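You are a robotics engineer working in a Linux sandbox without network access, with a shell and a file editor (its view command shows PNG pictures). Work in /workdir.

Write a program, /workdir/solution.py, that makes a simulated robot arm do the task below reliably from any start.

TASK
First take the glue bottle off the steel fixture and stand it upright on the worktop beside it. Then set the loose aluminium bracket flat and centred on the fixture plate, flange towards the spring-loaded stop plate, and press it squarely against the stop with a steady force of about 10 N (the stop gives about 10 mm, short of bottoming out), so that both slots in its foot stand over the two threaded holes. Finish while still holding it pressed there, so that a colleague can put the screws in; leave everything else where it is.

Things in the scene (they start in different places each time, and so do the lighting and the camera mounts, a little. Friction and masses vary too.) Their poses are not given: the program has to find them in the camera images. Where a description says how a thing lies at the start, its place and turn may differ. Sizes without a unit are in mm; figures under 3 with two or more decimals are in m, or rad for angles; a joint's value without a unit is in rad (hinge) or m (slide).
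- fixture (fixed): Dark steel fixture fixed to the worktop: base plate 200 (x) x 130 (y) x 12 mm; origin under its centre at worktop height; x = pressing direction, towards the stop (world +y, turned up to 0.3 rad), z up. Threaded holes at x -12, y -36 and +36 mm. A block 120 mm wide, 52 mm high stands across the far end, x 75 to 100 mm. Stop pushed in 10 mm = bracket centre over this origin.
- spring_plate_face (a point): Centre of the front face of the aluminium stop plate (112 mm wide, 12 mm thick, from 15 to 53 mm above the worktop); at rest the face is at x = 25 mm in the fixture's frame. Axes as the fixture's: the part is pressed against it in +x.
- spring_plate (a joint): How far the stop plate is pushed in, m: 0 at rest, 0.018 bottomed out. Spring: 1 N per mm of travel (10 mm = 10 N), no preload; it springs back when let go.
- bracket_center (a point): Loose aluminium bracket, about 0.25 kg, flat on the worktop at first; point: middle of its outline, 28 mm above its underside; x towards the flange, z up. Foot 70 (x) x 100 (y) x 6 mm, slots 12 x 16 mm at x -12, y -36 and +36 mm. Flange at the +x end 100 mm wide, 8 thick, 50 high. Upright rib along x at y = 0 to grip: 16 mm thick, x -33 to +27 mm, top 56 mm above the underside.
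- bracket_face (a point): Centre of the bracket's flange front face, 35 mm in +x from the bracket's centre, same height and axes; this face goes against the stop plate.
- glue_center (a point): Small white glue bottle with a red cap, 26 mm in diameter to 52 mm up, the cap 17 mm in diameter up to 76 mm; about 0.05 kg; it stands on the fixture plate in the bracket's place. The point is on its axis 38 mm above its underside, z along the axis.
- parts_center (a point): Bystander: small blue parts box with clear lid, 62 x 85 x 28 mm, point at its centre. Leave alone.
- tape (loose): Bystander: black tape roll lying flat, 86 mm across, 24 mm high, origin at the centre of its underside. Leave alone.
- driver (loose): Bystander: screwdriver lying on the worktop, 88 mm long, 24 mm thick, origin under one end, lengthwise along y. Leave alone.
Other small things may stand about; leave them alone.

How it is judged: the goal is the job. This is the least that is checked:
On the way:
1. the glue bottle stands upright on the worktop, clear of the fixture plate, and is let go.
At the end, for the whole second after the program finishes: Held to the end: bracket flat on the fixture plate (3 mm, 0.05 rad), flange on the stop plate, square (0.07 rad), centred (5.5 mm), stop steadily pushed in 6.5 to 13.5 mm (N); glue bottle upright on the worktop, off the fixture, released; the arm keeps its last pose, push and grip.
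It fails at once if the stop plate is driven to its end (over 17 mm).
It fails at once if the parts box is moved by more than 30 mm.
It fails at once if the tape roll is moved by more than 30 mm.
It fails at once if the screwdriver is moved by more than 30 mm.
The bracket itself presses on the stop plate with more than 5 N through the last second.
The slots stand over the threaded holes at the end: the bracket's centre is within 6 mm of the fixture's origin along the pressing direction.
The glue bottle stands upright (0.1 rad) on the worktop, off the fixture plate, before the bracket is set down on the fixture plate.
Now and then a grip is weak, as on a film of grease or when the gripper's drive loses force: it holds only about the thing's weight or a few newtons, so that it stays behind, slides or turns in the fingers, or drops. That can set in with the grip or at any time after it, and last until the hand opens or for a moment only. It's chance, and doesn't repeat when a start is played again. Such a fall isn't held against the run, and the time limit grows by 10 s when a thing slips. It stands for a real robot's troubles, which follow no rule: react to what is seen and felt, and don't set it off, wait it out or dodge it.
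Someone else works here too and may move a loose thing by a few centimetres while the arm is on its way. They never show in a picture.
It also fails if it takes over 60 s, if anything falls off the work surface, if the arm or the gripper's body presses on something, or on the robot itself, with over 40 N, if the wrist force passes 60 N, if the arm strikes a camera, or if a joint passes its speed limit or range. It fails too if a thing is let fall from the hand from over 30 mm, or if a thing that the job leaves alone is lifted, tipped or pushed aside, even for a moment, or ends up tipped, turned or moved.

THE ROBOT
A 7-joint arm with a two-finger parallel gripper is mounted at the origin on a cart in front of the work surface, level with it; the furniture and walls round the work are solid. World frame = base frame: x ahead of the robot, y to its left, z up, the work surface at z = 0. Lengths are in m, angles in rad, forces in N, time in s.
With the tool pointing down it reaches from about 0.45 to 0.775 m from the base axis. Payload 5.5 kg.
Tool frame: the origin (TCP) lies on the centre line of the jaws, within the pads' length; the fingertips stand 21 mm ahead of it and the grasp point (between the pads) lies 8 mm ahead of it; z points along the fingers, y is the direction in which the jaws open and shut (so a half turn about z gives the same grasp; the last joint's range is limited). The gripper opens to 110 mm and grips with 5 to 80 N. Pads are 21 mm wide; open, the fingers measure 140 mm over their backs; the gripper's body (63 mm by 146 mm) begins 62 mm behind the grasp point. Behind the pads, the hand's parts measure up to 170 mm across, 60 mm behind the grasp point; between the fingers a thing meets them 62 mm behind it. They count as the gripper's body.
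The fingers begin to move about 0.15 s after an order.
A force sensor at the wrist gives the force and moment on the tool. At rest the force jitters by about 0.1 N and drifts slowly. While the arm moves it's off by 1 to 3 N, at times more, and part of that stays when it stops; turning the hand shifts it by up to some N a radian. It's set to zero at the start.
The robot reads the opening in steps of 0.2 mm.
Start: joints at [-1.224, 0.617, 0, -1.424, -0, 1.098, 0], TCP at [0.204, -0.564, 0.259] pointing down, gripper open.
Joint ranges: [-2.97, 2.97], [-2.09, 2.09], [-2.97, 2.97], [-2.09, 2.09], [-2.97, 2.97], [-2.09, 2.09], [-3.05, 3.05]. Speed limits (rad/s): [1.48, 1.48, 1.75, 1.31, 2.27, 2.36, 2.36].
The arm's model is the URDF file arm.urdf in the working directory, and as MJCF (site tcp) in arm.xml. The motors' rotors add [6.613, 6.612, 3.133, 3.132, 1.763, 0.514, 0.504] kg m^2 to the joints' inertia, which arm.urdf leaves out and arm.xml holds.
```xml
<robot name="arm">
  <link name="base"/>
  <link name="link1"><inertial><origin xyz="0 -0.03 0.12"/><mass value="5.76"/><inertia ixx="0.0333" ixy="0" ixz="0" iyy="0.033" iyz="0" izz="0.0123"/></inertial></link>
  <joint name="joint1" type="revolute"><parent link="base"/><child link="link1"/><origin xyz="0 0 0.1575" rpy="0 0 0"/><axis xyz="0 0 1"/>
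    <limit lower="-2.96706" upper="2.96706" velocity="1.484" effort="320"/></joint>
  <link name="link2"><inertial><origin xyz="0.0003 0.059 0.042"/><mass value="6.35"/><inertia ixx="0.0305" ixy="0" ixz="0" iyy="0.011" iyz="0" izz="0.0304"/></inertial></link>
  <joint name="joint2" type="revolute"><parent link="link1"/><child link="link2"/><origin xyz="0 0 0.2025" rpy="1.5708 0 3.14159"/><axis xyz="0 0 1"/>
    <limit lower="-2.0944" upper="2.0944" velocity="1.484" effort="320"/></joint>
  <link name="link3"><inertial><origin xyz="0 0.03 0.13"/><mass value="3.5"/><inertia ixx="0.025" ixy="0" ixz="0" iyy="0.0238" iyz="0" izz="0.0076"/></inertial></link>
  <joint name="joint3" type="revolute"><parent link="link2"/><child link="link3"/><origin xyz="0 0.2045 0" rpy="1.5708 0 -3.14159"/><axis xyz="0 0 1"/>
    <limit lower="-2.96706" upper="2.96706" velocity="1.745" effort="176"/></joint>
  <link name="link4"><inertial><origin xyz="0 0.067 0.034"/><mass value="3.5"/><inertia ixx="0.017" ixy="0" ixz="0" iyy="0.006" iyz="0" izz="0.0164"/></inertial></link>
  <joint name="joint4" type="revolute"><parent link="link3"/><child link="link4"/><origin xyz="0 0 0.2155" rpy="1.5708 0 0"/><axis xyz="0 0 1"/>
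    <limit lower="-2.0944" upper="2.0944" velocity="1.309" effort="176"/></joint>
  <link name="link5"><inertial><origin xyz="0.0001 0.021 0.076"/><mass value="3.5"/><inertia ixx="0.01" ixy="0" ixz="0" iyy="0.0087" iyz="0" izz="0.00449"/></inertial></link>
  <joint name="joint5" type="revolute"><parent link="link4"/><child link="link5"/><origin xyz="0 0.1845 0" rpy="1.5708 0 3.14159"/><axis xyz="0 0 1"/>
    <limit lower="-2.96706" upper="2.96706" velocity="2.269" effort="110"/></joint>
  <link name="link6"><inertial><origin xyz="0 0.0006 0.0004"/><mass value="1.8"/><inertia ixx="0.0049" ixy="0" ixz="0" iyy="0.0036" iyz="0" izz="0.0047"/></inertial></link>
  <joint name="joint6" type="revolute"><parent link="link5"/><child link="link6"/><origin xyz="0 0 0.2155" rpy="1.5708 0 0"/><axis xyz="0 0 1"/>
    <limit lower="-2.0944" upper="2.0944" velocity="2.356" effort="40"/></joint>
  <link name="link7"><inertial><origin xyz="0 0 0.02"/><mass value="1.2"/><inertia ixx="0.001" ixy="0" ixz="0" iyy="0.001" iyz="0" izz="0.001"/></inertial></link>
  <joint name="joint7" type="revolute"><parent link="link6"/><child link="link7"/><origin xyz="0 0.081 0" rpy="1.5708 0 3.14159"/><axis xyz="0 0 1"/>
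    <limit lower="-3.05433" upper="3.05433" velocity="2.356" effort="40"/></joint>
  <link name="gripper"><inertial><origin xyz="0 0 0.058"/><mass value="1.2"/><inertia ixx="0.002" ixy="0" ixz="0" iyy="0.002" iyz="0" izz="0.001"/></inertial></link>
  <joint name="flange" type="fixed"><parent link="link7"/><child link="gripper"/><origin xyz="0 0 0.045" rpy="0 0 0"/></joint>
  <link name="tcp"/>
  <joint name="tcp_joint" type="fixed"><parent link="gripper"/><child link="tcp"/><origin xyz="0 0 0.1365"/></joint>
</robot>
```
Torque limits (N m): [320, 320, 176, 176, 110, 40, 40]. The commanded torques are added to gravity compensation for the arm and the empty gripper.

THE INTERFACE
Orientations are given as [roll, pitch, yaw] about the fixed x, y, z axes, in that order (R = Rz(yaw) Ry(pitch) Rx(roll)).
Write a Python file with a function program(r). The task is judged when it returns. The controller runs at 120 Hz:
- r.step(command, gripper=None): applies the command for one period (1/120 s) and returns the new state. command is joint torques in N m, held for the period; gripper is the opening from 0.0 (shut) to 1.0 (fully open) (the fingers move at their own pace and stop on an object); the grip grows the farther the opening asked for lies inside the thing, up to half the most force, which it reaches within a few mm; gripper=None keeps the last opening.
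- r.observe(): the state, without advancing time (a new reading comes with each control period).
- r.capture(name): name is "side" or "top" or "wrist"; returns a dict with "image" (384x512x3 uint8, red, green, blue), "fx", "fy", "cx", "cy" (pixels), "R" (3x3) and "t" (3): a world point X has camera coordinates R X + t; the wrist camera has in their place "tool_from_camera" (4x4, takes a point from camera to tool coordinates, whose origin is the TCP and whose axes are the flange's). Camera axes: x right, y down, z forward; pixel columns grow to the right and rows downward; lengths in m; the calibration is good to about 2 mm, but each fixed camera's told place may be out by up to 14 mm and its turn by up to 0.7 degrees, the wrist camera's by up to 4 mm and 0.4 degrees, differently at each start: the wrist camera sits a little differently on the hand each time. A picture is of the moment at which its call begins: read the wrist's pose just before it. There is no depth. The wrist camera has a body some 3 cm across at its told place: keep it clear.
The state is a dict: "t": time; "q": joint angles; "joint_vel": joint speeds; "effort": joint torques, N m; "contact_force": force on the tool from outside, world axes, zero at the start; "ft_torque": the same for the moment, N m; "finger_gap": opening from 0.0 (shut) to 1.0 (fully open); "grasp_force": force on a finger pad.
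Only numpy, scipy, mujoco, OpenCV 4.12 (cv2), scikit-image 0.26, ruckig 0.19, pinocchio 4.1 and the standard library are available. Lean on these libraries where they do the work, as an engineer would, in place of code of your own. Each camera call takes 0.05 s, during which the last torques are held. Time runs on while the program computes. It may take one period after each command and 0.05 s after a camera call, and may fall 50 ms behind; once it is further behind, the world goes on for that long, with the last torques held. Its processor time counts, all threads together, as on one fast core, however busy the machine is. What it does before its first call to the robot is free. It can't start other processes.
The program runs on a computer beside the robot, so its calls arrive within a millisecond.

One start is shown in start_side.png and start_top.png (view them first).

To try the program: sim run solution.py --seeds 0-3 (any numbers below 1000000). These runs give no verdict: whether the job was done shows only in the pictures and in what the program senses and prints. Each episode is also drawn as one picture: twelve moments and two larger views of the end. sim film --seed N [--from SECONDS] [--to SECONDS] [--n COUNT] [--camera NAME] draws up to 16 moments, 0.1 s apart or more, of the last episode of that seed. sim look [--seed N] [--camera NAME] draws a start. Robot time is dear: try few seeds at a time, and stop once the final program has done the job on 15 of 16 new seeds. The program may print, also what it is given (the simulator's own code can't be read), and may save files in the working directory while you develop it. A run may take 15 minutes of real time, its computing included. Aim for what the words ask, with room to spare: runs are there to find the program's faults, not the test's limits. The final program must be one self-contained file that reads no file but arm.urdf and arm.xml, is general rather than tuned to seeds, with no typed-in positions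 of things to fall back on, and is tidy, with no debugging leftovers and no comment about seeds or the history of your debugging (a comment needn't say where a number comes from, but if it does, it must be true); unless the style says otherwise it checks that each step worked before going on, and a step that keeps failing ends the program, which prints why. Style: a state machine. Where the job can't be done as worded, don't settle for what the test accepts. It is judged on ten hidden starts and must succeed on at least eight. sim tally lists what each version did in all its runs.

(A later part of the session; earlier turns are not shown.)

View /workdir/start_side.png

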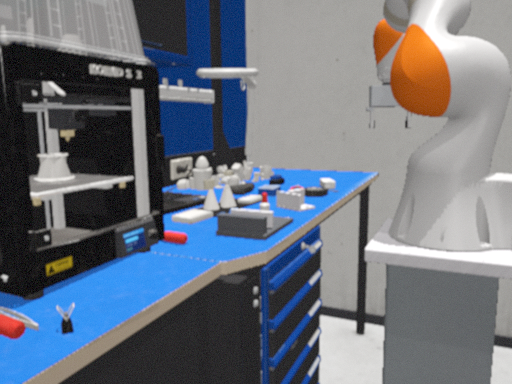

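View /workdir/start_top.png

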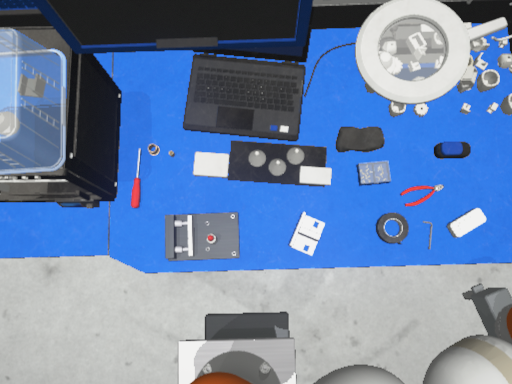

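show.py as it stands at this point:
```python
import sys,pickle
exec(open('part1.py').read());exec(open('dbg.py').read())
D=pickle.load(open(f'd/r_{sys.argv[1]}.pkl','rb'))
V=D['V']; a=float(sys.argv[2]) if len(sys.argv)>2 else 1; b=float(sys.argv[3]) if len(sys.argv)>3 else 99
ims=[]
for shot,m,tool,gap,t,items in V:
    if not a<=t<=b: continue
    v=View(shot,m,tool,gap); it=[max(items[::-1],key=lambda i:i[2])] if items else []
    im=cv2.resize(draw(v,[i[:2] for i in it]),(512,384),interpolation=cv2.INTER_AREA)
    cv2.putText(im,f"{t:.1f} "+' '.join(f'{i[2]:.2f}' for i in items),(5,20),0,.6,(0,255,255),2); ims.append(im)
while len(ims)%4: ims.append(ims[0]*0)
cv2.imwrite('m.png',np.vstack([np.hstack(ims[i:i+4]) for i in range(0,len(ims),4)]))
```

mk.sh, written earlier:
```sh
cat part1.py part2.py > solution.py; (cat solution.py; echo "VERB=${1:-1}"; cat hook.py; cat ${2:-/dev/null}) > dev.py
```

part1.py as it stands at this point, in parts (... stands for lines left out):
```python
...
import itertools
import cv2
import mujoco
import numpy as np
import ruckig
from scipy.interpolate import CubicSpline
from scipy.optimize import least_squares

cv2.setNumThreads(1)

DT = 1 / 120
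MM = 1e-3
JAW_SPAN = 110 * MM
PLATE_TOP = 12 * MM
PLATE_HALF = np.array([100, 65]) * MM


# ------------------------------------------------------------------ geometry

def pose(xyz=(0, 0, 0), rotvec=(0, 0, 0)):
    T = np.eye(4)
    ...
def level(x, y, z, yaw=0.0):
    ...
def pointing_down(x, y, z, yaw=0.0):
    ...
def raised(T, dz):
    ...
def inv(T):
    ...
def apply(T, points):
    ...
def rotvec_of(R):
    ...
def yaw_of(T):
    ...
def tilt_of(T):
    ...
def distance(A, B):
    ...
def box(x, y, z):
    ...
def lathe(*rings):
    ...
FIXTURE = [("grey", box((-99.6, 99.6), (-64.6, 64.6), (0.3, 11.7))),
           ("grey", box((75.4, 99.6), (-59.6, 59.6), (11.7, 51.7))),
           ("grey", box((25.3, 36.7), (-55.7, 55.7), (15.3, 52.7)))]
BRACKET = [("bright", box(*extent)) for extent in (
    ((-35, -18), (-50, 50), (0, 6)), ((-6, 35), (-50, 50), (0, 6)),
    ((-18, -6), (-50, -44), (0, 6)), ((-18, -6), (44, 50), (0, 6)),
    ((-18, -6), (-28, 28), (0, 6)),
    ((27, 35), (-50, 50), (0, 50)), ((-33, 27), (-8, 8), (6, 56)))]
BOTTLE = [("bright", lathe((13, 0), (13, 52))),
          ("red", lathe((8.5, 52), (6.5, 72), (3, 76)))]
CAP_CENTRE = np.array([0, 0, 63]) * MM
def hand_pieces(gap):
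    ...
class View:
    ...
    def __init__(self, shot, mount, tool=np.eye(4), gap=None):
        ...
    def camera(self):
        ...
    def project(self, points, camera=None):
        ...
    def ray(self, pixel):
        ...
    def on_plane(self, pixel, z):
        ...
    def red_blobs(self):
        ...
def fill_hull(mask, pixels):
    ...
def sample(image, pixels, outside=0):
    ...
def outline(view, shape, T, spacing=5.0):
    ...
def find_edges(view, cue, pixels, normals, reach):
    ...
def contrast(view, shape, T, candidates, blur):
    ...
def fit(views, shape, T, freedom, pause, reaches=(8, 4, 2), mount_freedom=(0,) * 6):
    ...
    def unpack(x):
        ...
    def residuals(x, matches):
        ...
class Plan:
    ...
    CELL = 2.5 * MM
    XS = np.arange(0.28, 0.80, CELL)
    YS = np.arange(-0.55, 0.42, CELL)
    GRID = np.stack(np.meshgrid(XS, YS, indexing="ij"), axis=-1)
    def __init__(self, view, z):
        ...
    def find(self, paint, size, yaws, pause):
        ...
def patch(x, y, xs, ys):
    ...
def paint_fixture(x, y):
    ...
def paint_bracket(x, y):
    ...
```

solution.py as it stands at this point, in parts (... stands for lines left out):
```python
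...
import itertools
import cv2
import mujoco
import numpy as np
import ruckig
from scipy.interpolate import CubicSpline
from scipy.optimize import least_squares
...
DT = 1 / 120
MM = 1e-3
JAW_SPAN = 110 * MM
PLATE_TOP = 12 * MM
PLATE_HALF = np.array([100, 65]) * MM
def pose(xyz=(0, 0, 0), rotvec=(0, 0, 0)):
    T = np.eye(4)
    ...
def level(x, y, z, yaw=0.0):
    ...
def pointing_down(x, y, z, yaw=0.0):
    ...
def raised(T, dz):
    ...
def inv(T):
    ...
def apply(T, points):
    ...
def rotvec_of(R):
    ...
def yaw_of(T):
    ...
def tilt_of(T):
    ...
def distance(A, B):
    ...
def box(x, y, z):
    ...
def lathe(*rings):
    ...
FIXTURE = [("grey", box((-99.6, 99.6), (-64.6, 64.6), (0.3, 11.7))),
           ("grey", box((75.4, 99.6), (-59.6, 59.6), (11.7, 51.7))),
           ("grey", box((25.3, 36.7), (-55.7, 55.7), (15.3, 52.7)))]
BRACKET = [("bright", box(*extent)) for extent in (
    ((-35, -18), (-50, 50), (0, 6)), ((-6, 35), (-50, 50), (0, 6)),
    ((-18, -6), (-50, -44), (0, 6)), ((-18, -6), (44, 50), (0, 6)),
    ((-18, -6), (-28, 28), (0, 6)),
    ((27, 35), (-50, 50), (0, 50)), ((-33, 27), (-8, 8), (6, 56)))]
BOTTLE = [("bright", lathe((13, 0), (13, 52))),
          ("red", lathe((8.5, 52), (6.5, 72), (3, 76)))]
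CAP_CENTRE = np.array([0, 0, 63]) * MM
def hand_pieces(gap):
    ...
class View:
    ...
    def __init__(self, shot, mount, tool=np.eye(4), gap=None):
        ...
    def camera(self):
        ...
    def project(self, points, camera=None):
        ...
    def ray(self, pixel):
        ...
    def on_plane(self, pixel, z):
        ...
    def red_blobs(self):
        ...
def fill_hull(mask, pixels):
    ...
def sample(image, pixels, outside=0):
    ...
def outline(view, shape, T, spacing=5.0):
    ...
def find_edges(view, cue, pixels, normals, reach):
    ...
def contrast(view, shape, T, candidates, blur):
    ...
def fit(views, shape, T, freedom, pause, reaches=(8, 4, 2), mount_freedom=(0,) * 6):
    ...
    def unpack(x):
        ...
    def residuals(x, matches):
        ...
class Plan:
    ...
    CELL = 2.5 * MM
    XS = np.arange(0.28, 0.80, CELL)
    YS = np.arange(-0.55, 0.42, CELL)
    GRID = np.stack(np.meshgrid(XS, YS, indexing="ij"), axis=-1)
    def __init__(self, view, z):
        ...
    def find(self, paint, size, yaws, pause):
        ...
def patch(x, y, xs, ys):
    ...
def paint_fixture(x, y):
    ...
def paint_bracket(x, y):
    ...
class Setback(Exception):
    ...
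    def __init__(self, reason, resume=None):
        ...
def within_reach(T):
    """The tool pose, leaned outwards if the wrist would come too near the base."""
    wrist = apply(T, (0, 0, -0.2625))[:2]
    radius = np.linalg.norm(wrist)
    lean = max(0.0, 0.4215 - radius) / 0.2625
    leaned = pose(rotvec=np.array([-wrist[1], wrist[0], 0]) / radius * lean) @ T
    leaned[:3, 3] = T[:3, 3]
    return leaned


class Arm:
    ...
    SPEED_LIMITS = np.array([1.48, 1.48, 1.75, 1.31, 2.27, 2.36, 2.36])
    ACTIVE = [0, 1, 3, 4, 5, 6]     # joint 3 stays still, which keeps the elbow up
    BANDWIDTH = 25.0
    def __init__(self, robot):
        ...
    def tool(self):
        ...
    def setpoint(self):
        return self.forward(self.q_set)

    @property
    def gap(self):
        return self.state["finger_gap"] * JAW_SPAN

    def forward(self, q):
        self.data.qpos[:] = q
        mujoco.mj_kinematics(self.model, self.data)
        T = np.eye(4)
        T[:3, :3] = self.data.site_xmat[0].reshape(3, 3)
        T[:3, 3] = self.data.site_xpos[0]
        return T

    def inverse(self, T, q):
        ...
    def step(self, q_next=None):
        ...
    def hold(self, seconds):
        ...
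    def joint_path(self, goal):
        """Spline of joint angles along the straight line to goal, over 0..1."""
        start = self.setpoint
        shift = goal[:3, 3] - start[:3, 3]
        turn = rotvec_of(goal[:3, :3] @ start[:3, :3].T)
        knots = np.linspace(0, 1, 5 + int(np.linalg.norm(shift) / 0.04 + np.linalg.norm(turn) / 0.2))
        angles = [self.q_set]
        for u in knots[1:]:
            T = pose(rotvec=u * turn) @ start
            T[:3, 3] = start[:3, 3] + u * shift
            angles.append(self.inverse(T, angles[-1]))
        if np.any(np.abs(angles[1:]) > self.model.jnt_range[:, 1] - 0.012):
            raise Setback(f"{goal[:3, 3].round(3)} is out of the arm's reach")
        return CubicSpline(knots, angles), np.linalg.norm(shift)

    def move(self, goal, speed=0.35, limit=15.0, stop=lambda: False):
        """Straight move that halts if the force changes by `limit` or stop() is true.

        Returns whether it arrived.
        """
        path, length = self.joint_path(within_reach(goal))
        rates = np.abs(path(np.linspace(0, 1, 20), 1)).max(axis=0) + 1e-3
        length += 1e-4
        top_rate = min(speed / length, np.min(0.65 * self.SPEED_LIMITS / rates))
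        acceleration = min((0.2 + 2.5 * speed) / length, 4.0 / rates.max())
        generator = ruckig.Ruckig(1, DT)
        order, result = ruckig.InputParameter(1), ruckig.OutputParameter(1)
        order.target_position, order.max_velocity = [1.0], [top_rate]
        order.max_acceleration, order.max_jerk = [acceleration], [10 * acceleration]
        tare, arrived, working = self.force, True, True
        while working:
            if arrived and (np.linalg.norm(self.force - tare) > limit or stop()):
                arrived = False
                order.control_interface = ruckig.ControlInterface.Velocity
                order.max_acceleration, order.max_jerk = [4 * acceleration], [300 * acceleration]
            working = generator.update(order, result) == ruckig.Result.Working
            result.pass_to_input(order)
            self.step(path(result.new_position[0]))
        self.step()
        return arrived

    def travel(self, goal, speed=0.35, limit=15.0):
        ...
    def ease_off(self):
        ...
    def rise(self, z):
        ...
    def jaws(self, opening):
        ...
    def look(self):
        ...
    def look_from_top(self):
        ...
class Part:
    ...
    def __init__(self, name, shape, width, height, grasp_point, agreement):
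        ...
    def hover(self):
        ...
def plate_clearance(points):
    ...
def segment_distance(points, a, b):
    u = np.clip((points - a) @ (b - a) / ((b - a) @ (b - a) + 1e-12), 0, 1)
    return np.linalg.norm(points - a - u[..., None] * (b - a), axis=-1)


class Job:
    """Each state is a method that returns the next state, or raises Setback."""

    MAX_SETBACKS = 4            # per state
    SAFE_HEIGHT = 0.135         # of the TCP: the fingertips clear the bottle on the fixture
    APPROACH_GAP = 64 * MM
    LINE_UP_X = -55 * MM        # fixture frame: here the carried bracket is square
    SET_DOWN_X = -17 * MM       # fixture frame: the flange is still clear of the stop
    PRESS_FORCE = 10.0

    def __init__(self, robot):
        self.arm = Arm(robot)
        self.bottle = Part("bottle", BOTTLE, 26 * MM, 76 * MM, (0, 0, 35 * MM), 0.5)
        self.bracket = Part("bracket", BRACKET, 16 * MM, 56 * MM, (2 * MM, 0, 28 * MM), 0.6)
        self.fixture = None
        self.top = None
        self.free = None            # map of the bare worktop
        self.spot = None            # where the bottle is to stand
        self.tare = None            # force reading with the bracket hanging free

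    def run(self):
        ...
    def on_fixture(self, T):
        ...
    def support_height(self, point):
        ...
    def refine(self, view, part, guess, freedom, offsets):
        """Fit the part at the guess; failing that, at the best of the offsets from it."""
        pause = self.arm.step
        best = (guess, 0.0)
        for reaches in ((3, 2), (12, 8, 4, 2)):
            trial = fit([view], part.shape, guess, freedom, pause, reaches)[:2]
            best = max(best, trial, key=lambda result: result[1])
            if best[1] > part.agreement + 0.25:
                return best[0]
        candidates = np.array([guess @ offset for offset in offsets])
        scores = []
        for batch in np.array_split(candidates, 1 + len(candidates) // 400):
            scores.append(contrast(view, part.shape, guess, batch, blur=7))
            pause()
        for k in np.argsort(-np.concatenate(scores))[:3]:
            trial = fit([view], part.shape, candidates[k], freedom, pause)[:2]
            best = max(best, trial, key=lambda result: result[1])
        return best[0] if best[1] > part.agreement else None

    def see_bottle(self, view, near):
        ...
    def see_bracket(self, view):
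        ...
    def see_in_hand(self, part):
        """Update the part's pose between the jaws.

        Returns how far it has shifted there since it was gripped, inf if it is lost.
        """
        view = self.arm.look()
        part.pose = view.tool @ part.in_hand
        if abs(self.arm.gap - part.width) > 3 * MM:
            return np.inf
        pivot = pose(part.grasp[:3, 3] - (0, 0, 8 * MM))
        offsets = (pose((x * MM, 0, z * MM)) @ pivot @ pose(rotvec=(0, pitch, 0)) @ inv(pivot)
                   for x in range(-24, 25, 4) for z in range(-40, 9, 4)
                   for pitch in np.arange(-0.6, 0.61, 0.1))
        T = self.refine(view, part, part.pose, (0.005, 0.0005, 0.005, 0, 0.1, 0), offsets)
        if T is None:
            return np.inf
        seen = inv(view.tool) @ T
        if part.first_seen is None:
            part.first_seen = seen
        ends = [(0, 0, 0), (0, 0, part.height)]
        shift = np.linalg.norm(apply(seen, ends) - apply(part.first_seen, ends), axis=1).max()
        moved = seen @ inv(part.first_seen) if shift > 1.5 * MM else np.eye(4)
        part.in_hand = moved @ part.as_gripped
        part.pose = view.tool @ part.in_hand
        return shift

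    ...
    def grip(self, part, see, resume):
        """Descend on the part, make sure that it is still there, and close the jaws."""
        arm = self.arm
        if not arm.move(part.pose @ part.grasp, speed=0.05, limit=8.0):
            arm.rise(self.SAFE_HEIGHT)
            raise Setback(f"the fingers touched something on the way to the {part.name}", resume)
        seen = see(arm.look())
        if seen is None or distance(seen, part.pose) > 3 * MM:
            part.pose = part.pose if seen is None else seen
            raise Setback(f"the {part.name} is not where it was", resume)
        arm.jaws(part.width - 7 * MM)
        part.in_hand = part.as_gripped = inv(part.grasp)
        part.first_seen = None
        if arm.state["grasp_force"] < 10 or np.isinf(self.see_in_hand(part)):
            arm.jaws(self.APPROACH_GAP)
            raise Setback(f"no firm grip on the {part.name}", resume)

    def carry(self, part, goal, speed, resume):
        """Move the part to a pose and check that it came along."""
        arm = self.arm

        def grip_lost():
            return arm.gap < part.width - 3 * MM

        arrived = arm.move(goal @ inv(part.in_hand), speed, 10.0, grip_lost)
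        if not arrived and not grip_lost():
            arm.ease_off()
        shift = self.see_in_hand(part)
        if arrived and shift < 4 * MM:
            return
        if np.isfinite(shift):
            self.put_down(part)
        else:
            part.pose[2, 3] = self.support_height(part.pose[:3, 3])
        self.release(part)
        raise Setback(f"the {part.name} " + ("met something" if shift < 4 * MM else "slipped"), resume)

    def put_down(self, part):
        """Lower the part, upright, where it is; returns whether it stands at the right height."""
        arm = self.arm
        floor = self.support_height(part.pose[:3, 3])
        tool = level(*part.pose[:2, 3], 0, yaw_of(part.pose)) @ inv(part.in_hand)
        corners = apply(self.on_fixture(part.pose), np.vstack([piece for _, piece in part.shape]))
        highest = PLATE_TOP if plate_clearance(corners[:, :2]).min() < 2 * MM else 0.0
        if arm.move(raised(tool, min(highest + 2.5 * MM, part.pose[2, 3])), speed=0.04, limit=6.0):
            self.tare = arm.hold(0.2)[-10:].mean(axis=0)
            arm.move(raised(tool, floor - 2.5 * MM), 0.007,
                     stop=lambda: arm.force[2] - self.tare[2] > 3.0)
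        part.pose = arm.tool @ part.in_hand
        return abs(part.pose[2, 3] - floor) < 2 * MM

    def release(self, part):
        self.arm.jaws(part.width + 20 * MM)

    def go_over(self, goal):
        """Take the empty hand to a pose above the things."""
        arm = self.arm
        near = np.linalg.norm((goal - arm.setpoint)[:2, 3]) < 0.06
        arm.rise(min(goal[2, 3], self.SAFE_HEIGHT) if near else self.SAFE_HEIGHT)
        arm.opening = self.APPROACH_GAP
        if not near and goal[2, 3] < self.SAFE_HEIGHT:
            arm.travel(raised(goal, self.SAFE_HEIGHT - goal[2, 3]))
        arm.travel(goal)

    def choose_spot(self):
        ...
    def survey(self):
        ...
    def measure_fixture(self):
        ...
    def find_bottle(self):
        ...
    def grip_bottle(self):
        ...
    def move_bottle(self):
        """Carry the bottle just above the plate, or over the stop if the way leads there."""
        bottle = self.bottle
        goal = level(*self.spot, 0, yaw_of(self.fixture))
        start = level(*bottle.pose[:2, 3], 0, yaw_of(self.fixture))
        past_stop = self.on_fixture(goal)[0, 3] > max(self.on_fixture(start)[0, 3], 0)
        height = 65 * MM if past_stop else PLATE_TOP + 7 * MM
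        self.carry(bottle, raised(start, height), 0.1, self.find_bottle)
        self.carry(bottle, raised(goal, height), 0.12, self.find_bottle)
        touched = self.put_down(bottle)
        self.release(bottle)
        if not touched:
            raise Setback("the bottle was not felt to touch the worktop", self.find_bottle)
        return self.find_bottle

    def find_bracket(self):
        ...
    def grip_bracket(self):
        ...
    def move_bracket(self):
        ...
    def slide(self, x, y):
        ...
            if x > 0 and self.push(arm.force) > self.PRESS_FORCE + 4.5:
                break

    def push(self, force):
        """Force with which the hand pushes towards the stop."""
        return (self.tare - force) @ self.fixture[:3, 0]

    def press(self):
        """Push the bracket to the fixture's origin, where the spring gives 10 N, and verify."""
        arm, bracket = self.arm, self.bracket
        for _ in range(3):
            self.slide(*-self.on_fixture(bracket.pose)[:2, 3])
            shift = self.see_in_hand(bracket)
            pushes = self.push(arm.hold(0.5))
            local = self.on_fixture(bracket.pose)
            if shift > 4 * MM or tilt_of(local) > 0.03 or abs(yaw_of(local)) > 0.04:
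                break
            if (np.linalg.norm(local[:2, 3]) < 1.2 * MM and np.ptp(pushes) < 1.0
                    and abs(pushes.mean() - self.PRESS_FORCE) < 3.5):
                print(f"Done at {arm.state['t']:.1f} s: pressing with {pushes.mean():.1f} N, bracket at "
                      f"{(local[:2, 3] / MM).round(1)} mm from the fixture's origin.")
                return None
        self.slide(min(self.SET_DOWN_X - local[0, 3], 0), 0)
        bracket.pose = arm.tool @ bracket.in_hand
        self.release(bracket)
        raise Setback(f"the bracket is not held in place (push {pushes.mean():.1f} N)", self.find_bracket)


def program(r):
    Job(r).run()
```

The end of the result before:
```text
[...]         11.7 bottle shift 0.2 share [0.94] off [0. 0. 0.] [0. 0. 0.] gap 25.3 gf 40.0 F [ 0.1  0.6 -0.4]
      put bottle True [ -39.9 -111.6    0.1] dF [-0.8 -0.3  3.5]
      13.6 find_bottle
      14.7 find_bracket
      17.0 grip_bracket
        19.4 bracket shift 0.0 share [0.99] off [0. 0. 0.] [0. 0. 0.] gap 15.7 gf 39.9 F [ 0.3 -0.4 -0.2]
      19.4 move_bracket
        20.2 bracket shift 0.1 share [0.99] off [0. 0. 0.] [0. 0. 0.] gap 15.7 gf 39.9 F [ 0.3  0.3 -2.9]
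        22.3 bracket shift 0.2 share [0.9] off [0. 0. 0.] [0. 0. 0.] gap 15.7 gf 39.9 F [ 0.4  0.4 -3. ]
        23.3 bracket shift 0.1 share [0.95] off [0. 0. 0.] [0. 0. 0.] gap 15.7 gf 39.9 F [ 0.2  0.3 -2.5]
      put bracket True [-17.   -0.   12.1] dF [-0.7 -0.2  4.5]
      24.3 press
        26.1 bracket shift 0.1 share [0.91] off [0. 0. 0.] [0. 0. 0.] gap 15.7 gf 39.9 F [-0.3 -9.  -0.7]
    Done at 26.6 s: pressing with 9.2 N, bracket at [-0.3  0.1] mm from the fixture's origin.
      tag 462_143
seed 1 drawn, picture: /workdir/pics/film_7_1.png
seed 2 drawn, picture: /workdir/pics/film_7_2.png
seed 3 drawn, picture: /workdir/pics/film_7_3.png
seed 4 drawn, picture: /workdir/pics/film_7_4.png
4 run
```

```bash
cd /workdir; python - <<'E'
s=open('part2.py').read()
def rep(a,b):
    global s
    assert a in s,a
    s=s.replace(a,b)
rep('''    wrist = apply(T, (0, 0, -0.2625))[:2]
    radius = np.linalg.norm(wrist)
    lean = max(0.0, 0.4215 - radius) / 0.2625
    leaned = pose(rotvec=np.array([-wrist[1], wrist[0], 0]) / radius * lean) @ T
''','''    x, y, z = apply(T, (0, 0, -WRIST_TO_TCP))
    radius = np.hypot(x, y)
    least = np.sqrt(max(0.0, LEAST_REACH ** 2 - (z - SHOULDER_HEIGHT) ** 2))
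    lean = np.arcsin(np.clip((least - radius) / WRIST_TO_TCP, 0, 1))
    leaned = pose(rotvec=np.array([-y, x, 0]) / radius * lean) @ T
''')
rep("angles.append(self.inverse(T, angles[-1]))","angles.append(self.inverse(within_reach(T), angles[-1]))")
rep('''        if np.any(np.abs(angles[1:]) > self.model.jnt_range[:, 1] - 0.012):
''','''        path = CubicSpline(knots, angles)
        if np.any(np.abs(path(np.linspace(0, 1, 50))) > self.model.jnt_range[:, 1] - 0.008):
''')
rep("return CubicSpline(knots, angles), np","return path, np")
rep("self.joint_path(within_reach(goal))","self.joint_path(goal)")
rep('''        part.in_hand = part.as_gripped = inv(part.grasp)
''','''        # The jaws centre and square the part; along the pads it stays as it stood.
        offset = part.grasp @ inv(arm.tool) @ seen
        offset = pose(offset[:3, 3] * (1, 0, 1), rotvec_of(offset[:3, :3]) * (0, 1, 0))
        part.in_hand = part.as_gripped = inv(part.grasp) @ offset
''')
rep('''            trial = fit([view], part.shape, candidates[k], freedom, pause)[:2]
            best = max(best, trial, key=lambda result: result[1])
''','''            T, share, _ = fit([view], part.shape, candidates[k], freedom, pause)
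            if share > best[1] + 0.04:
                best = (T, share)
''')
rep("agreement + 0.25","agreement + 0.2")
rep("(0, 0, 35 * MM), 0.5)","(0, 0, 35 * MM), 0.52)")
open('part2.py','w').write(s)
s=open('part1.py').read()
rep("PLATE_TOP = ","SHOULDER_HEIGHT = 0.36\nWRIST_TO_TCP = 0.2625\nLEAST_REACH = 0.419     # shoulder to wrist, with the elbow just short of its limit\nPLATE_TOP = ")
open('part1.py','w').write(s)
E
cat > inj.py <<'E'
# fault injection: FAULT=(state, delay, duration, opening)
_t0=[None];_done=[False]
def _mark(n):
    f=getattr(Job,n)
    def g(s):
        if _t0[0] is None:_t0[0]=s.arm.state['t']+FAULT[1]
        return f(s)
    g.__name__=n; setattr(Job,n,g)
_mark(FAULT[0])
_st2=Arm.step
def _step2(s,q=None):
    o=s.opening;t=s.state['t']
    if _t0[0] is not None and not _done[0] and t>_t0[0]:
        if t>_t0[0]+FAULT[2] or o>FAULT[3]+.004:_done[0]=True
        else:s.opening=FAULT[3]
    _st2(s,q); s.opening=o
Arm.step=_step2
E
cat > runinj.sh <<'E'
(echo "FAULT=$2"; cat inj.py) > inj_cur.py; sh mk.sh 1 inj_cur.py; echo "=== $2"; sim run dev.py --seeds $1
E
sh runinj.sh 1 "('move_bottle',1.45,9,0.0268)"; sh runinj.sh 11 "('move_bracket',1.3,9,0.0166)"
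```

```text
=== ('move_bottle',1.45,9,0.0268)
seed 1: ran (30.56 s)
  peaks (forces smoothed over 0.04 s; joint_speed as a share of its limit): {'wrist_N': 13.63, 'joint_speed': 0.65}
  printed:
      0.0 survey
      0.6 measure_fixture
      calib 0.95 [ 3.1 -0.5 -1.8] [1.7 0.1 6.3] fix [439.6 141.9] 1.835
      6.0 find_bottle
      6.7 grip_bottle
        9.7 bottle shift 0.0 share [0.92] off [-0.5  0.  -0. ] [0. 0. 0.] gap 25.3 gf 40.0 F [-0.1  0.2  0.5]
      9.7 move_bottle
        10.3 bottle shift 0.4 share [0.92] off [-0.5  0.  -0. ] [0. 0. 0.] gap 25.3 gf 40.0 F [ 0.1 -0.1 -0.7]
        11.8 bottle shift 18.9 share [0.31, 0.95] off [ -0.6   0.5 -18.9] [-0.  15.3  0. ] gap 26.9 gf 0.0 F [ 0.1 -0.1 -0.1]
      put bottle False [ -15.3 -115.    -2.5] dF [-0.2  0.3  0.4]
    13.4 s, move_bottle: the bottle slipped
      13.4 find_bottle
      14.6 find_bracket
      17.0 grip_bracket
        19.4 bracket shift 0.0 share [0.99] off [ 0.  0. -0.] [ 0. -0.  0.] gap 15.7 gf 39.9 F [ 0.3 -0.2 -0.3]
      19.4 move_bracket
        20.3 bracket shift 0.1 share [0.97] off [ 0.  0. -0.] [ 0. -0.  0.] gap 15.7 gf 39.9 F [-0.1 -0.1 -3.4]
        23.2 bracket shift 1.5 share [0.8, 0.81] off [ 0.  0. -0.] [ 0. -0.  0.] gap 15.7 gf 39.9 F [ 0.2  0.2 -3.2]
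        24.2 bracket shift 0.5 share [0.8] off [ 0.  0. -0.] [ 0. -0.  0.] gap 15.7 gf 39.9 F [-0.1  0.4 -3.4]
      put bracket True [-17.   0.  12.] dF [-1.2 -0.3  5.4]
      25.2 press
        27.3 bracket shift 1.5 share [0.78, 0.79, 0.79, 0.79, 0.79] off [1.6 0.1 0.1] [ 0. -1.  0.] gap 15.7 gf 39.9 F [ 2.7 -9.6 -1.8]
        28.8 bracket shift 1.6 share [0.78, 0.78, 0.78, 0.78, 0.78] off [1.6 0.1 0.1] [ 0.  -2.1  0. ] gap 15.7 gf 39.9 F [ 0.6 -8.2 -0.5]
    Done at 29.3 s: pressing with 8.4 N, bracket at [0.4 0.1] mm from the fixture's origin.
      tag 440_142
seed 1 drawn, picture: /workdir/pics/film_8_1.png
1 run
=== ('move_bracket',1.3,9,0.0166)
seed 11: ran (39.9 s)
  peaks (forces smoothed over 0.04 s; joint_speed as a share of its limit): {'wrist_N': 14.38, 'joint_speed': 0.64}
  printed:
      0.0 survey
      0.6 measure_fixture
      calib 0.99 [ 0.9 -1.2 -4. ] [ 1.6 -9.   1.7] fix [453.   3.] 1.283
      5.4 find_bottle
      6.0 grip_bottle
        9.1 bottle shift 0.0 share [0.77] off [-0.6  0.  -0. ] [0. 0. 0.] gap 25.8 gf 4.0 F [-0.4 -0.3 -0.2]
      9.1 move_bottle
        9.7 bottle shift 4.8 share [0.55, 0.74] off [-1.5  0.3 -4.6] [-0.  -6.8 -0. ] gap 25.8 gf 4.0 F [-0.3  0.1  0.6]
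      put bottle False [-30.9  26.1   9.5] dF [ 0.5 -0.3 -0.3]
    11.6 s, move_bottle: the bottle slipped
      11.6 find_bottle
      12.8 grip_bottle
        15.8 bottle shift 0.0 share [0.8] off [-0.8  0.  -0. ] [0. 0. 0.] gap 25.3 gf 40.0 F [-0.1 -0.1  0.2]
      15.8 move_bottle
        16.3 bottle shift 0.2 share [0.75] off [-0.8  0.  -0. ] [0. 0. 0.] gap 25.3 gf 40.0 F [ 0.1  0.1 -0.4]
        18.0 bottle shift 0.1 share [0.93] off [-0.8  0.  -0. ] [0. 0. 0.] gap 25.3 gf 40.0 F [-0.3 -0.1 -0.4]
      put bottle True [ -23.4 -108.1    0. ] dF [-0.4 -0.   3.3]
      19.9 find_bottle
      21.1 find_bracket
      23.0 grip_bracket
        25.3 bracket shift 0.0 share [0.97] off [-0.1  0.  -0. ] [0. 0. 0.] gap 15.7 gf 40.0 F [-0.2 -0.1 -0.2]
      25.3 move_bracket
        26.2 bracket shift 0.1 share [0.97] off [-0.1  0.  -0. ] [0. 0. 0.] gap 15.7 gf 40.0 F [ 0.1 -0.  -1.9]
        27.9 bracket shift 25.6 share [0.17, 0.26, 0.83, 0.85, 0.82] off [-13.    0.1 -21.9] [-0.  -4.5 -0. ] gap 16.6 gf 0.0 F [-0.3 -0.2 -0. ]
      put bracket False [-67.9   0.1   9.5] dF [-0.2  0.4 -0.3]
    29.2 s, move_bracket: the bracket slipped
      29.2 find_bracket
      30.3 grip_bracket
        32.7 bracket shift 0.0 share [0.88] off [-0.1  0.  -0. ] [0. 0. 0.] gap 15.7 gf 40.0 F [ 0.  -0.1  1.4]
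      32.7 move_bracket
        33.7 bracket shift 0.1 share [0.77, 0.64, 0.64, 0.63, 0.64] off [-0.1  0.  -0. ] [0. 0. 0.] gap 15.7 gf 40.0 F [-0.3 -0.  -2.3]
        34.3 bracket shift 0.2 share [0.82] off [-0.1  0.  -0. ] [0. 0. 0.] gap 15.7 gf 40.0 F [-0.3 -0.3 -2. ]
        35.3 bracket shift 0.0 share [0.94] off [-0.1  0.  -0. ] [0. 0. 0.] gap 15.7 gf 40.0 F [-0.   0.2 -2. ]
      put bracket True [-17.   -0.   12.1] dF [-1.  -0.3  4.9]
      36.3 press
        38.1 bracket shift 0.2 share [0.81] off [-0.1  0.  -0. ] [0. 0. 0.] gap 15.7 gf 40.0 F [ -1.4 -10.3   0.1]
    Done at 38.6 s: pressing with 10.5 N, bracket at [-0.2  0. ] mm from the fixture's origin.
      tag 453_3
seed 11 drawn, picture: /workdir/pics/film_9_11.png
1 run
```

```bash
cd /workdir; python show.py 453_3 25; cp m.png m2.png; python show.py 440_142 19
```

View /workdir/m.png

View /workdir/m2.png

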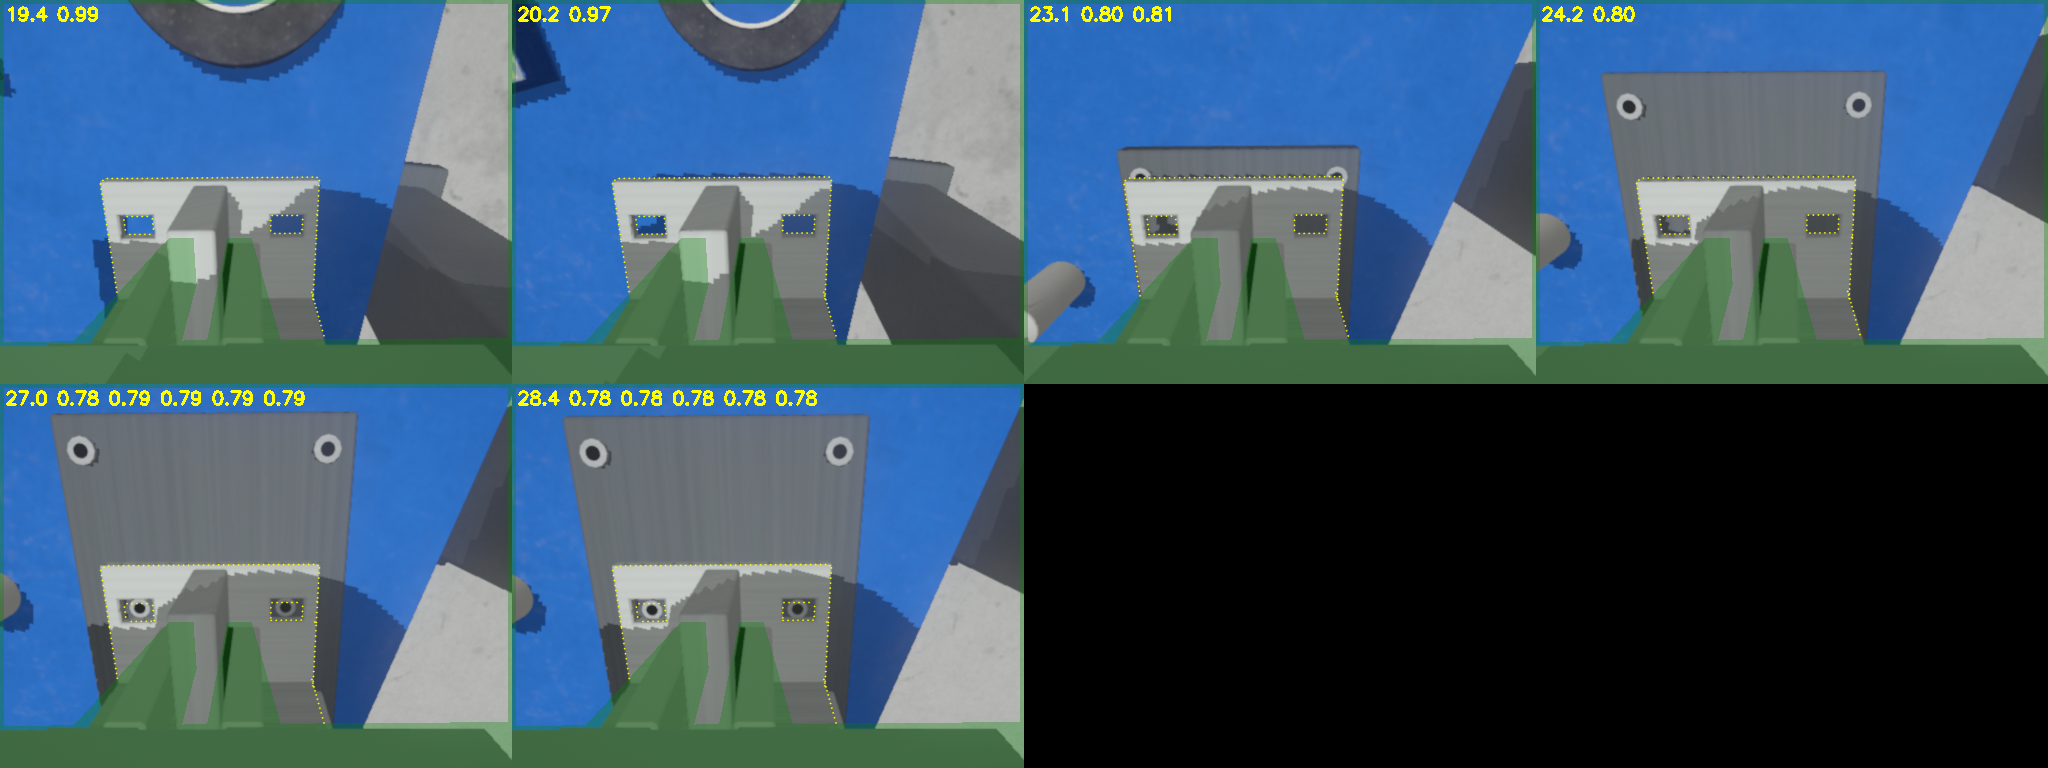

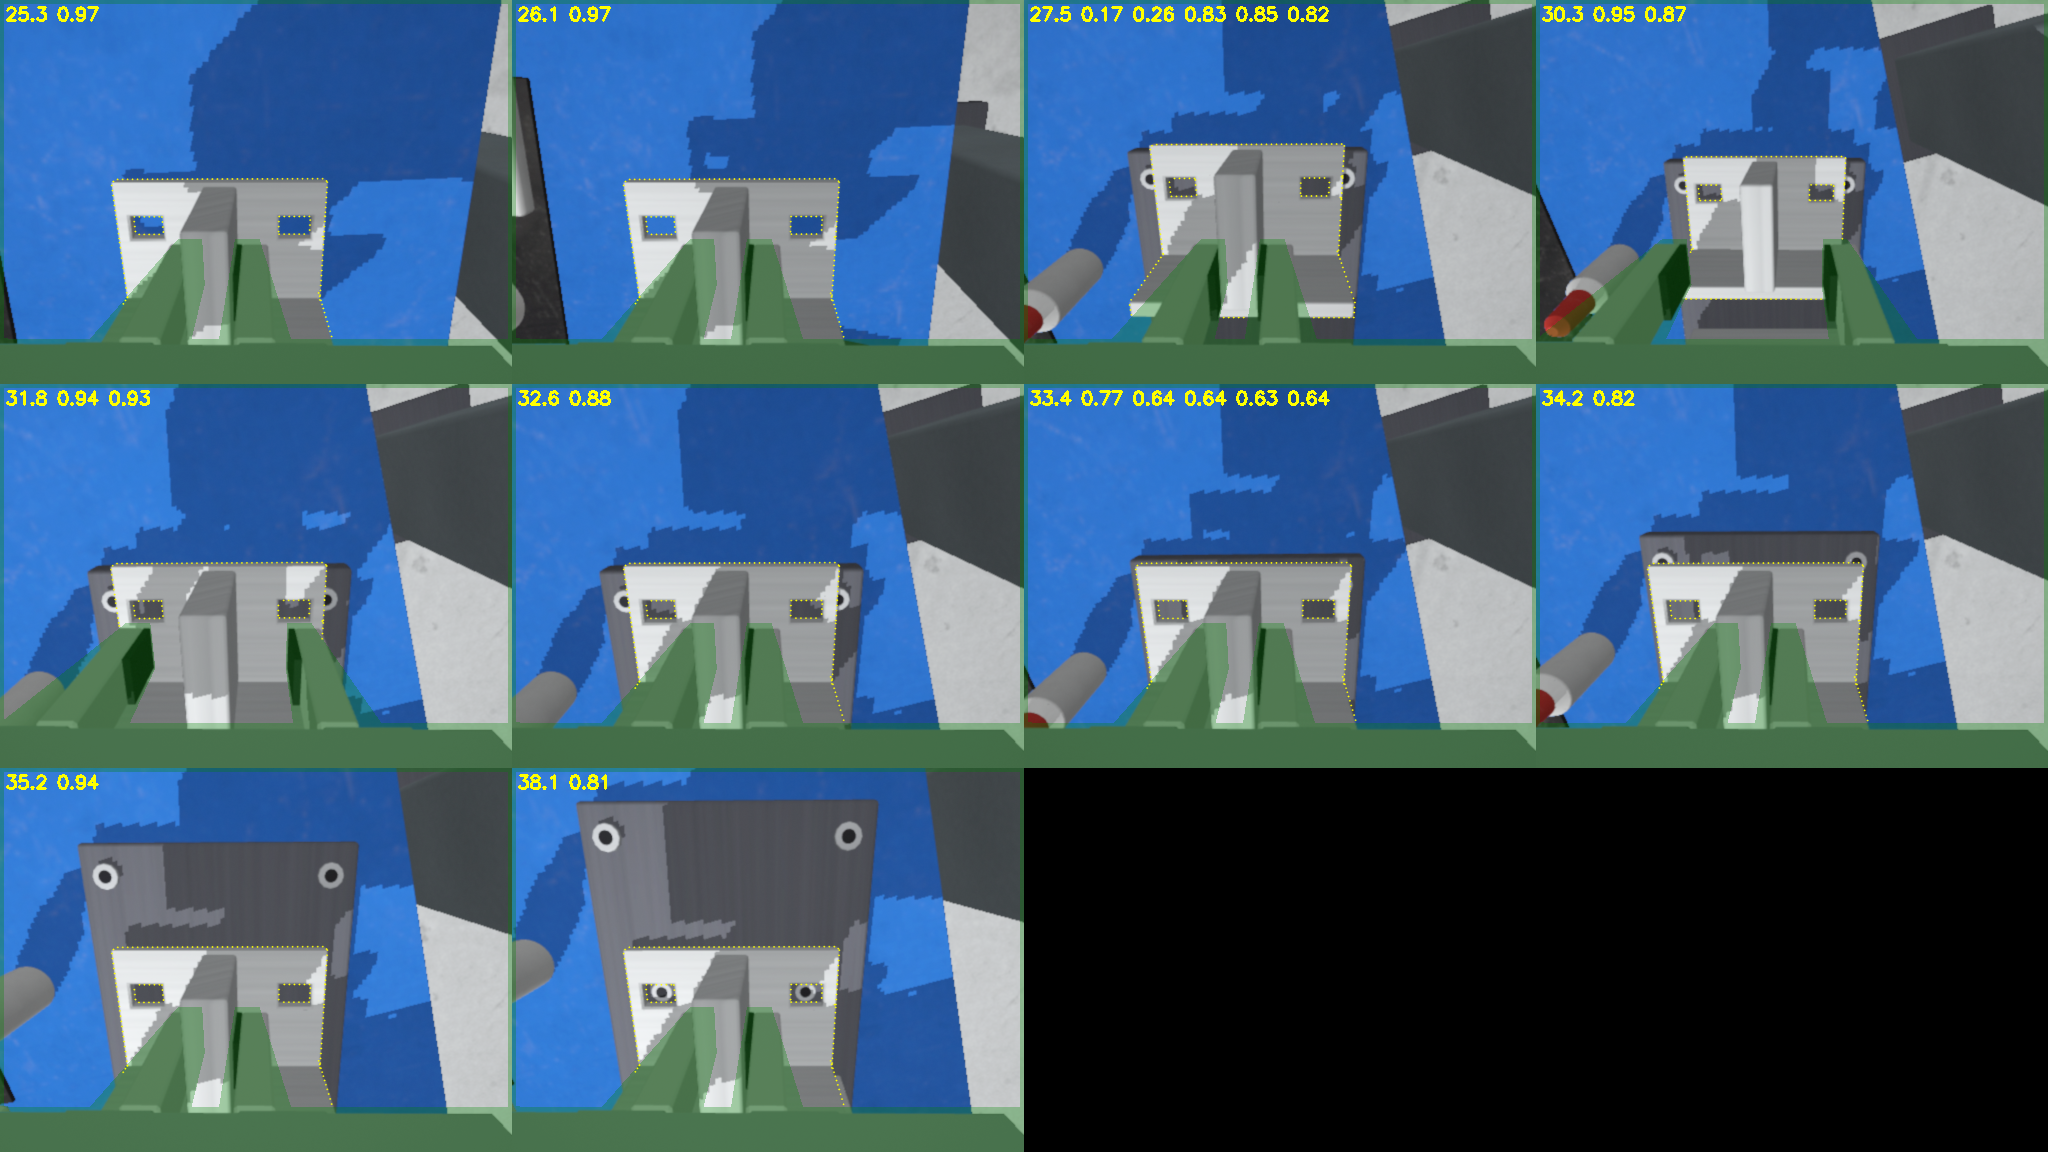

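```bash
cd /workdir; python - <<'E'
s=open('part2.py').read()
def rep(a,b):
    global s
    assert a in s,a
    s=s.replace(a,b)
rep("if shift > 1.5 * MM else","if shift > 2.5 * MM else")
rep('''    def forward(self, q):''','''    @property
    def gripping(self):
        return self.state["grasp_force"] > 12.0

    def forward(self, q):''')
rep('''        if arm.state["grasp_force"] < 10 or np.isinf(self.see_in_hand(part)):''','''        if np.isinf(self.see_in_hand(part)) or not arm.gripping:''')
a=s.index("    def carry");b=s.index("    def release")
s=s[:a]+'''    def carry(self, part, goal, speed, resume):
        """Move the part to a pose; if it does not come along, set it down and let go."""
        arm = self.arm
        arrived = arm.move(goal @ inv(part.in_hand), speed, 10.0, lambda: not arm.gripping)
        if not arrived and np.linalg.norm(arm.force) > 8.0:
            arm.ease_off()
        shift = self.see_in_hand(part)
        if arrived and shift < 4 * MM:
            return
        trouble = "was stopped on its way" if shift < 4 * MM and arm.gripping else "slipped"
        if np.isfinite(shift):
            self.put_down(part)
        else:
            part.pose[2, 3] = self.support_height(part.pose[:3, 3])
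        self.release(part)
        raise Setback(f"the {part.name} {trouble}", resume)

    def foothold(self, point):
        """Nearest place where the bottle is wholly on the plate or wholly off it."""
        local = apply(inv(self.fixture), point)[:2]
        nearby = local + np.mgrid[-20:21, -20:21].reshape(2, -1).T * MM
        nearby = nearby[np.abs(plate_clearance(nearby)) > 16 * MM]
        nearest = nearby[np.linalg.norm(nearby - local, axis=1).argmin()]
        return apply(self.fixture, (*nearest, 0))

    def put_down(self, part):
        """Lower the part, upright, where it is; returns whether it landed at the right height."""
        arm = self.arm
        place = self.foothold(part.pose[:3, 3]) if part is self.bottle else part.pose[:3, 3]
        upright = level(*place[:2], 0, yaw_of(part.pose))
        tool, floor = upright @ inv(part.in_hand), self.support_height(place)
        corners = apply(self.on_fixture(upright), np.vstack([piece for _, piece in part.shape]))
        highest = PLATE_TOP if plate_clearance(corners[:, :2]).min() < 2 * MM else 0.0
        if distance(upright, level(*part.pose[:2, 3], 0)) > MM:
            arm.move(raised(tool, part.pose[2, 3] + MM), speed=0.04, limit=6.0)
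        if arm.move(raised(tool, highest + 2.5 * MM), speed=0.04, limit=6.0):
            self.tare = arm.hold(0.2)[-10:].mean(axis=0)
            arm.move(raised(tool, floor - 2.5 * MM), 0.007,
                     stop=lambda: arm.force[2] - self.tare[2] > 3.0)
        part.pose = arm.tool @ part.in_hand
        return abs(part.pose[2, 3] - floor) < 2.3 * MM

'''+s[b:]
rep('''        self.carry(bottle, raised(start, height), 0.1, self.find_bottle)
        self.carry(bottle, raised(goal, height), 0.12, self.find_bottle)
''','''        # Along the pads only friction keeps the bottle upright: check it every few centimetres.
        legs = 1 + int(abs((inv(start) @ goal)[0, 3]) / (25 * MM))
        for place in np.linspace(start[:2, 3], self.spot, legs + 1):
            self.carry(bottle, level(*place, height, yaw_of(goal)), 0.12, self.find_bottle)
''')
a=s.index("    def press(self)");b=s.index("        self.slide(min(")
s=s[:a]+'''    def press(self):
        """Push the bracket to the fixture's origin, where the spring gives 10 N, and verify."""
        arm, bracket = self.arm, self.bracket
        to_go = -self.on_fixture(bracket.pose)[:2, 3]
        for _ in range(3):
            self.slide(*to_go)
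            shift = self.see_in_hand(bracket)
            pushes = self.push(arm.hold(0.5))
            local = self.on_fixture(bracket.pose)
            by_sight, by_force = -local[0, 3], (self.PRESS_FORCE - pushes.mean()) / self.SPRING_RATE
            to_go = np.array([(by_sight + by_force) / 2, -local[1, 3]])
            if (shift > 4 * MM or not arm.gripping or abs(by_sight - by_force) > 4 * MM
                    or tilt_of(local) > 0.03 or abs(yaw_of(local)) > 0.04):
                break
            if np.linalg.norm(to_go) < 0.9 * MM and np.ptp(pushes) < 0.8:
                print(f"Done at {arm.state['t']:.1f} s: pressing with {pushes.mean():.1f} N, bracket "
                      f"{np.linalg.norm(local[:2, 3]) / MM:.1f} mm from the fixture's origin.")
                return None
'''+s[b:]
rep("    PRESS_FORCE = 10.0\n","    PRESS_FORCE = 10.0\n    SPRING_RATE = 1000.0        # N/m\n")
open('part2.py','w').write(s)
E
sh runinj.sh 2 "('move_bottle',1.9,9,0.0262)"; sh runinj.sh 13 "('move_bracket',1.75,0.12,0.0166)"
```

```text
=== ('move_bottle',1.9,9,0.0262)
seed 2: ran (37.66 s)
  peaks (forces smoothed over 0.04 s; joint_speed as a share of its limit): {'wrist_N': 14.27, 'joint_speed': 0.64}; upsets: ['bracket was moved 19 mm at 2.1 s']
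  printed:
      0.0 survey
      0.6 measure_fixture
      calib 0.99 [-0.  -2.  -3.2] [-1.  -2.4 -2.9] fix [470.   38.2] 1.324
      5.5 find_bottle
      6.1 grip_bottle
        9.1 bottle shift 0.0 share [0.79] off [-0.8  0.   0. ] [0. 0. 0.] gap 25.3 gf 40.0 F [ 0.1 -0.3 -0.1]
      9.1 move_bottle
        9.9 bottle shift 2.3 share [0.72, 0.72, 0.72, 0.72, 0.38] off [-0.8  0.   0. ] [0. 0. 0.] gap 25.3 gf 40.0 F [-0.3 -0.4 -0.5]
        11.0 bottle shift 1.3 share [0.72, 0.7, 0.76, 0.76, 0.7] off [-0.8  0.   0. ] [0. 0. 0.] gap 25.3 gf 40.0 F [ 0.1 -0.3 -0.6]
        11.5 bottle shift 4.9 share [0.52, 0.76] off [-4.   0.5 -1.9] [  0.  -15.8  -0. ] gap 26.2 gf 0.1 F [-0.2 -0.3  0.3]
      put bottle False [-44.6 -13.1   9.5] dF [-0.5  0.1 -0.1]
    13.5 s, move_bottle: the bottle slipped
      13.5 find_bottle
      14.7 grip_bottle
        17.7 bottle shift 0.0 share [0.77] off [-0.9  0.  -0. ] [0. 0. 0.] gap 25.3 gf 40.0 F [-0.2 -0.4 -0.7]
      17.7 move_bottle
        18.2 bottle shift 3.3 share [0.74] off [-1.9  0.3  2.7] [  0.  -12.5   0. ] gap 25.3 gf 40.0 F [ 0.2 -0.2 -0.1]
        19.1 bottle shift 0.6 share [0.79] off [-0.9  0.  -0. ] [0. 0. 0.] gap 25.3 gf 40.0 F [-0.1  0.2 -0.5]
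        19.9 bottle shift 2.7 share [0.85] off [-1.7  0.2  2.1] [ 0.  -9.9 -0. ] gap 25.3 gf 40.0 F [-0.4 -0.1 -0.4]
        20.7 bottle shift 2.4 share [0.86] off [-0.9  0.  -0. ] [0. 0. 0.] gap 25.3 gf 40.0 F [-0.  -0.2 -0.7]
        21.5 bottle shift 1.7 share [0.9] off [-0.9  0.  -0. ] [0. 0. 0.] gap 25.3 gf 40.0 F [-0.3 -0.1 -0.5]
      put bottle True [-129.6 -102.3    0. ] dF [-1.1 -0.1  3.5]
      23.4 find_bottle
      24.5 find_bracket
      26.9 grip_bracket
        29.2 bracket shift 0.0 share [0.96] off [-0.2  0.   0. ] [0. 0. 0.] gap 15.7 gf 40.0 F [ 0.1 -0.1  0.3]
      29.2 move_bracket
        30.1 bracket shift 0.3 share [0.95] off [-0.2  0.   0. ] [0. 0. 0.] gap 15.7 gf 40.0 F [-0.3 -0.4 -2.3]
        32.0 bracket shift 2.4 share [0.73, 0.74, 0.73, 0.73, 0.73] off [-0.2  0.   0. ] [0. 0. 0.] gap 15.7 gf 40.0 F [-0.2 -0.1 -2.5]
        33.0 bracket shift 0.3 share [0.87] off [-0.2  0.   0. ] [0. 0. 0.] gap 15.7 gf 40.0 F [-0.2 -0.2 -2.2]
      put bracket True [-17.  -0.  12.] dF [-0.6 -0.3  5.3]
      34.1 press
        35.9 bracket shift 0.2 share [0.8] off [-0.2  0.   0. ] [0. 0. 0.] gap 15.7 gf 40.0 F [ -0.2 -10.9   0.2]
    Done at 36.4 s: pressing with 10.2 N, bracket 0.3 mm from the fixture's origin.
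      tag 470_38
seed 2 drawn, picture: /workdir/pics/film_10_2.png
1 run
=== ('move_bracket',1.75,0.12,0.0166)
seed 13: ran (40.08 s)
  peaks (forces smoothed over 0.04 s; joint_speed as a share of its limit): {'wrist_N': 12.78, 'joint_speed': 0.64}; upsets: ['bracket was moved 32 mm at 1.5 s']
  printed:
      0.0 survey
      0.6 measure_fixture
      calib 0.98 [-1.2 -0.3 -0.2] [-4.  -3.6 -0.6] fix [504.1 103.6] 1.426
      5.7 find_bottle
      6.4 grip_bottle
        9.5 bottle shift 0.0 share [0.86] off [-0.5  0.  -0. ] [0. 0. 0.] gap 25.3 gf 40.0 F [0.6 0.3 0.6]
      9.5 move_bottle
        10.5 bottle shift 0.1 share [0.9] off [-0.5  0.  -0. ] [0. 0. 0.] gap 25.3 gf 40.0 F [ 0.2  0.4 -0.5]
        11.3 bottle shift 0.8 share [0.86] off [-0.5  0.  -0. ] [0. 0. 0.] gap 25.3 gf 40.0 F [ 0.4  0.5 -0.2]
        12.1 bottle shift 0.6 share [0.74] off [-0.5  0.  -0. ] [0. 0. 0.] gap 25.3 gf 40.0 F [ 0.6  0.3 -0.5]
        13.0 bottle shift 1.3 share [0.82] off [-0.5  0.  -0. ] [0. 0. 0.] gap 25.3 gf 40.0 F [ 0.   0.6 -0.2]
        13.8 bottle shift 0.6 share [0.88] off [-0.5  0.  -0. ] [0. 0. 0.] gap 25.3 gf 40.0 F [ 0.3  0.2 -0.2]
        14.6 bottle shift 0.7 share [0.88] off [-0.5  0.  -0. ] [0. 0. 0.] gap 25.3 gf 40.0 F [ 0.7  0.7 -0.9]
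      put bottle True [  75.8 -111.1    0.1] dF [-0.5 -0.2  2.3]
      17.7 find_bottle
      18.8 find_bracket
      22.1 grip_bracket
        24.5 bracket shift 0.0 share [0.97] off [-0.3  0.   0. ] [0. 0. 0.] gap 15.7 gf 40.0 F [ 0.1  0.1 -0.2]
      24.5 move_bracket
        25.3 bracket shift 0.0 share [0.97] off [-0.3  0.   0. ] [0. 0. 0.] gap 15.7 gf 40.0 F [ 0.4  0.2 -3. ]
        26.9 bracket shift 33.3 share [0.25, 0.8, 0.81, 0.81, 0.81] off [  6.    0.1 -32.7] [ -0.  -39.1  -0. ] gap 15.5 gf 39.6 F [ 0.3 -0.3 -0.5]
      put bracket True [-231.9   -1.2    1.5] dF [-0.4 -0.3  3.2]
    28.4 s, move_bracket: the bracket slipped
      28.4 find_bracket
      29.5 grip_bracket
        31.9 bracket shift 0.0 share [0.98] off [-0.1  0.   0. ] [ 0. -0.  0.] gap 15.7 gf 40.0 F [ 0.5 -0.3 -0.3]
      31.9 move_bracket
        32.7 bracket shift 0.0 share [0.98] off [-0.1  0.   0. ] [ 0. -0.  0.] gap 15.7 gf 40.0 F [ 0.3  0.2 -2.8]
        34.5 bracket shift 0.1 share [0.94] off [-0.1  0.   0. ] [ 0. -0.  0.] gap 15.7 gf 40.0 F [-0.   0.6 -3.1]
        35.5 bracket shift 0.4 share [0.97] off [-0.1  0.   0. ] [ 0. -0.  0.] gap 15.7 gf 40.0 F [ 0.6  0.3 -2.8]
      put bracket True [-17.    0.   12.1] dF [-0.6 -0.   3.9]
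      36.5 press
        38.3 bracket shift 0.2 share [0.87] off [-0.1  0.   0. ] [ 0. -0.  0.] gap 15.7 gf 40.0 F [ 0.5 -9.6 -1.2]
    Done at 38.8 s: pressing with 10.0 N, bracket 0.2 mm from the fixture's origin.
      tag 504_104
seed 13 drawn, picture: /workdir/pics/film_11_13.png
1 run
```

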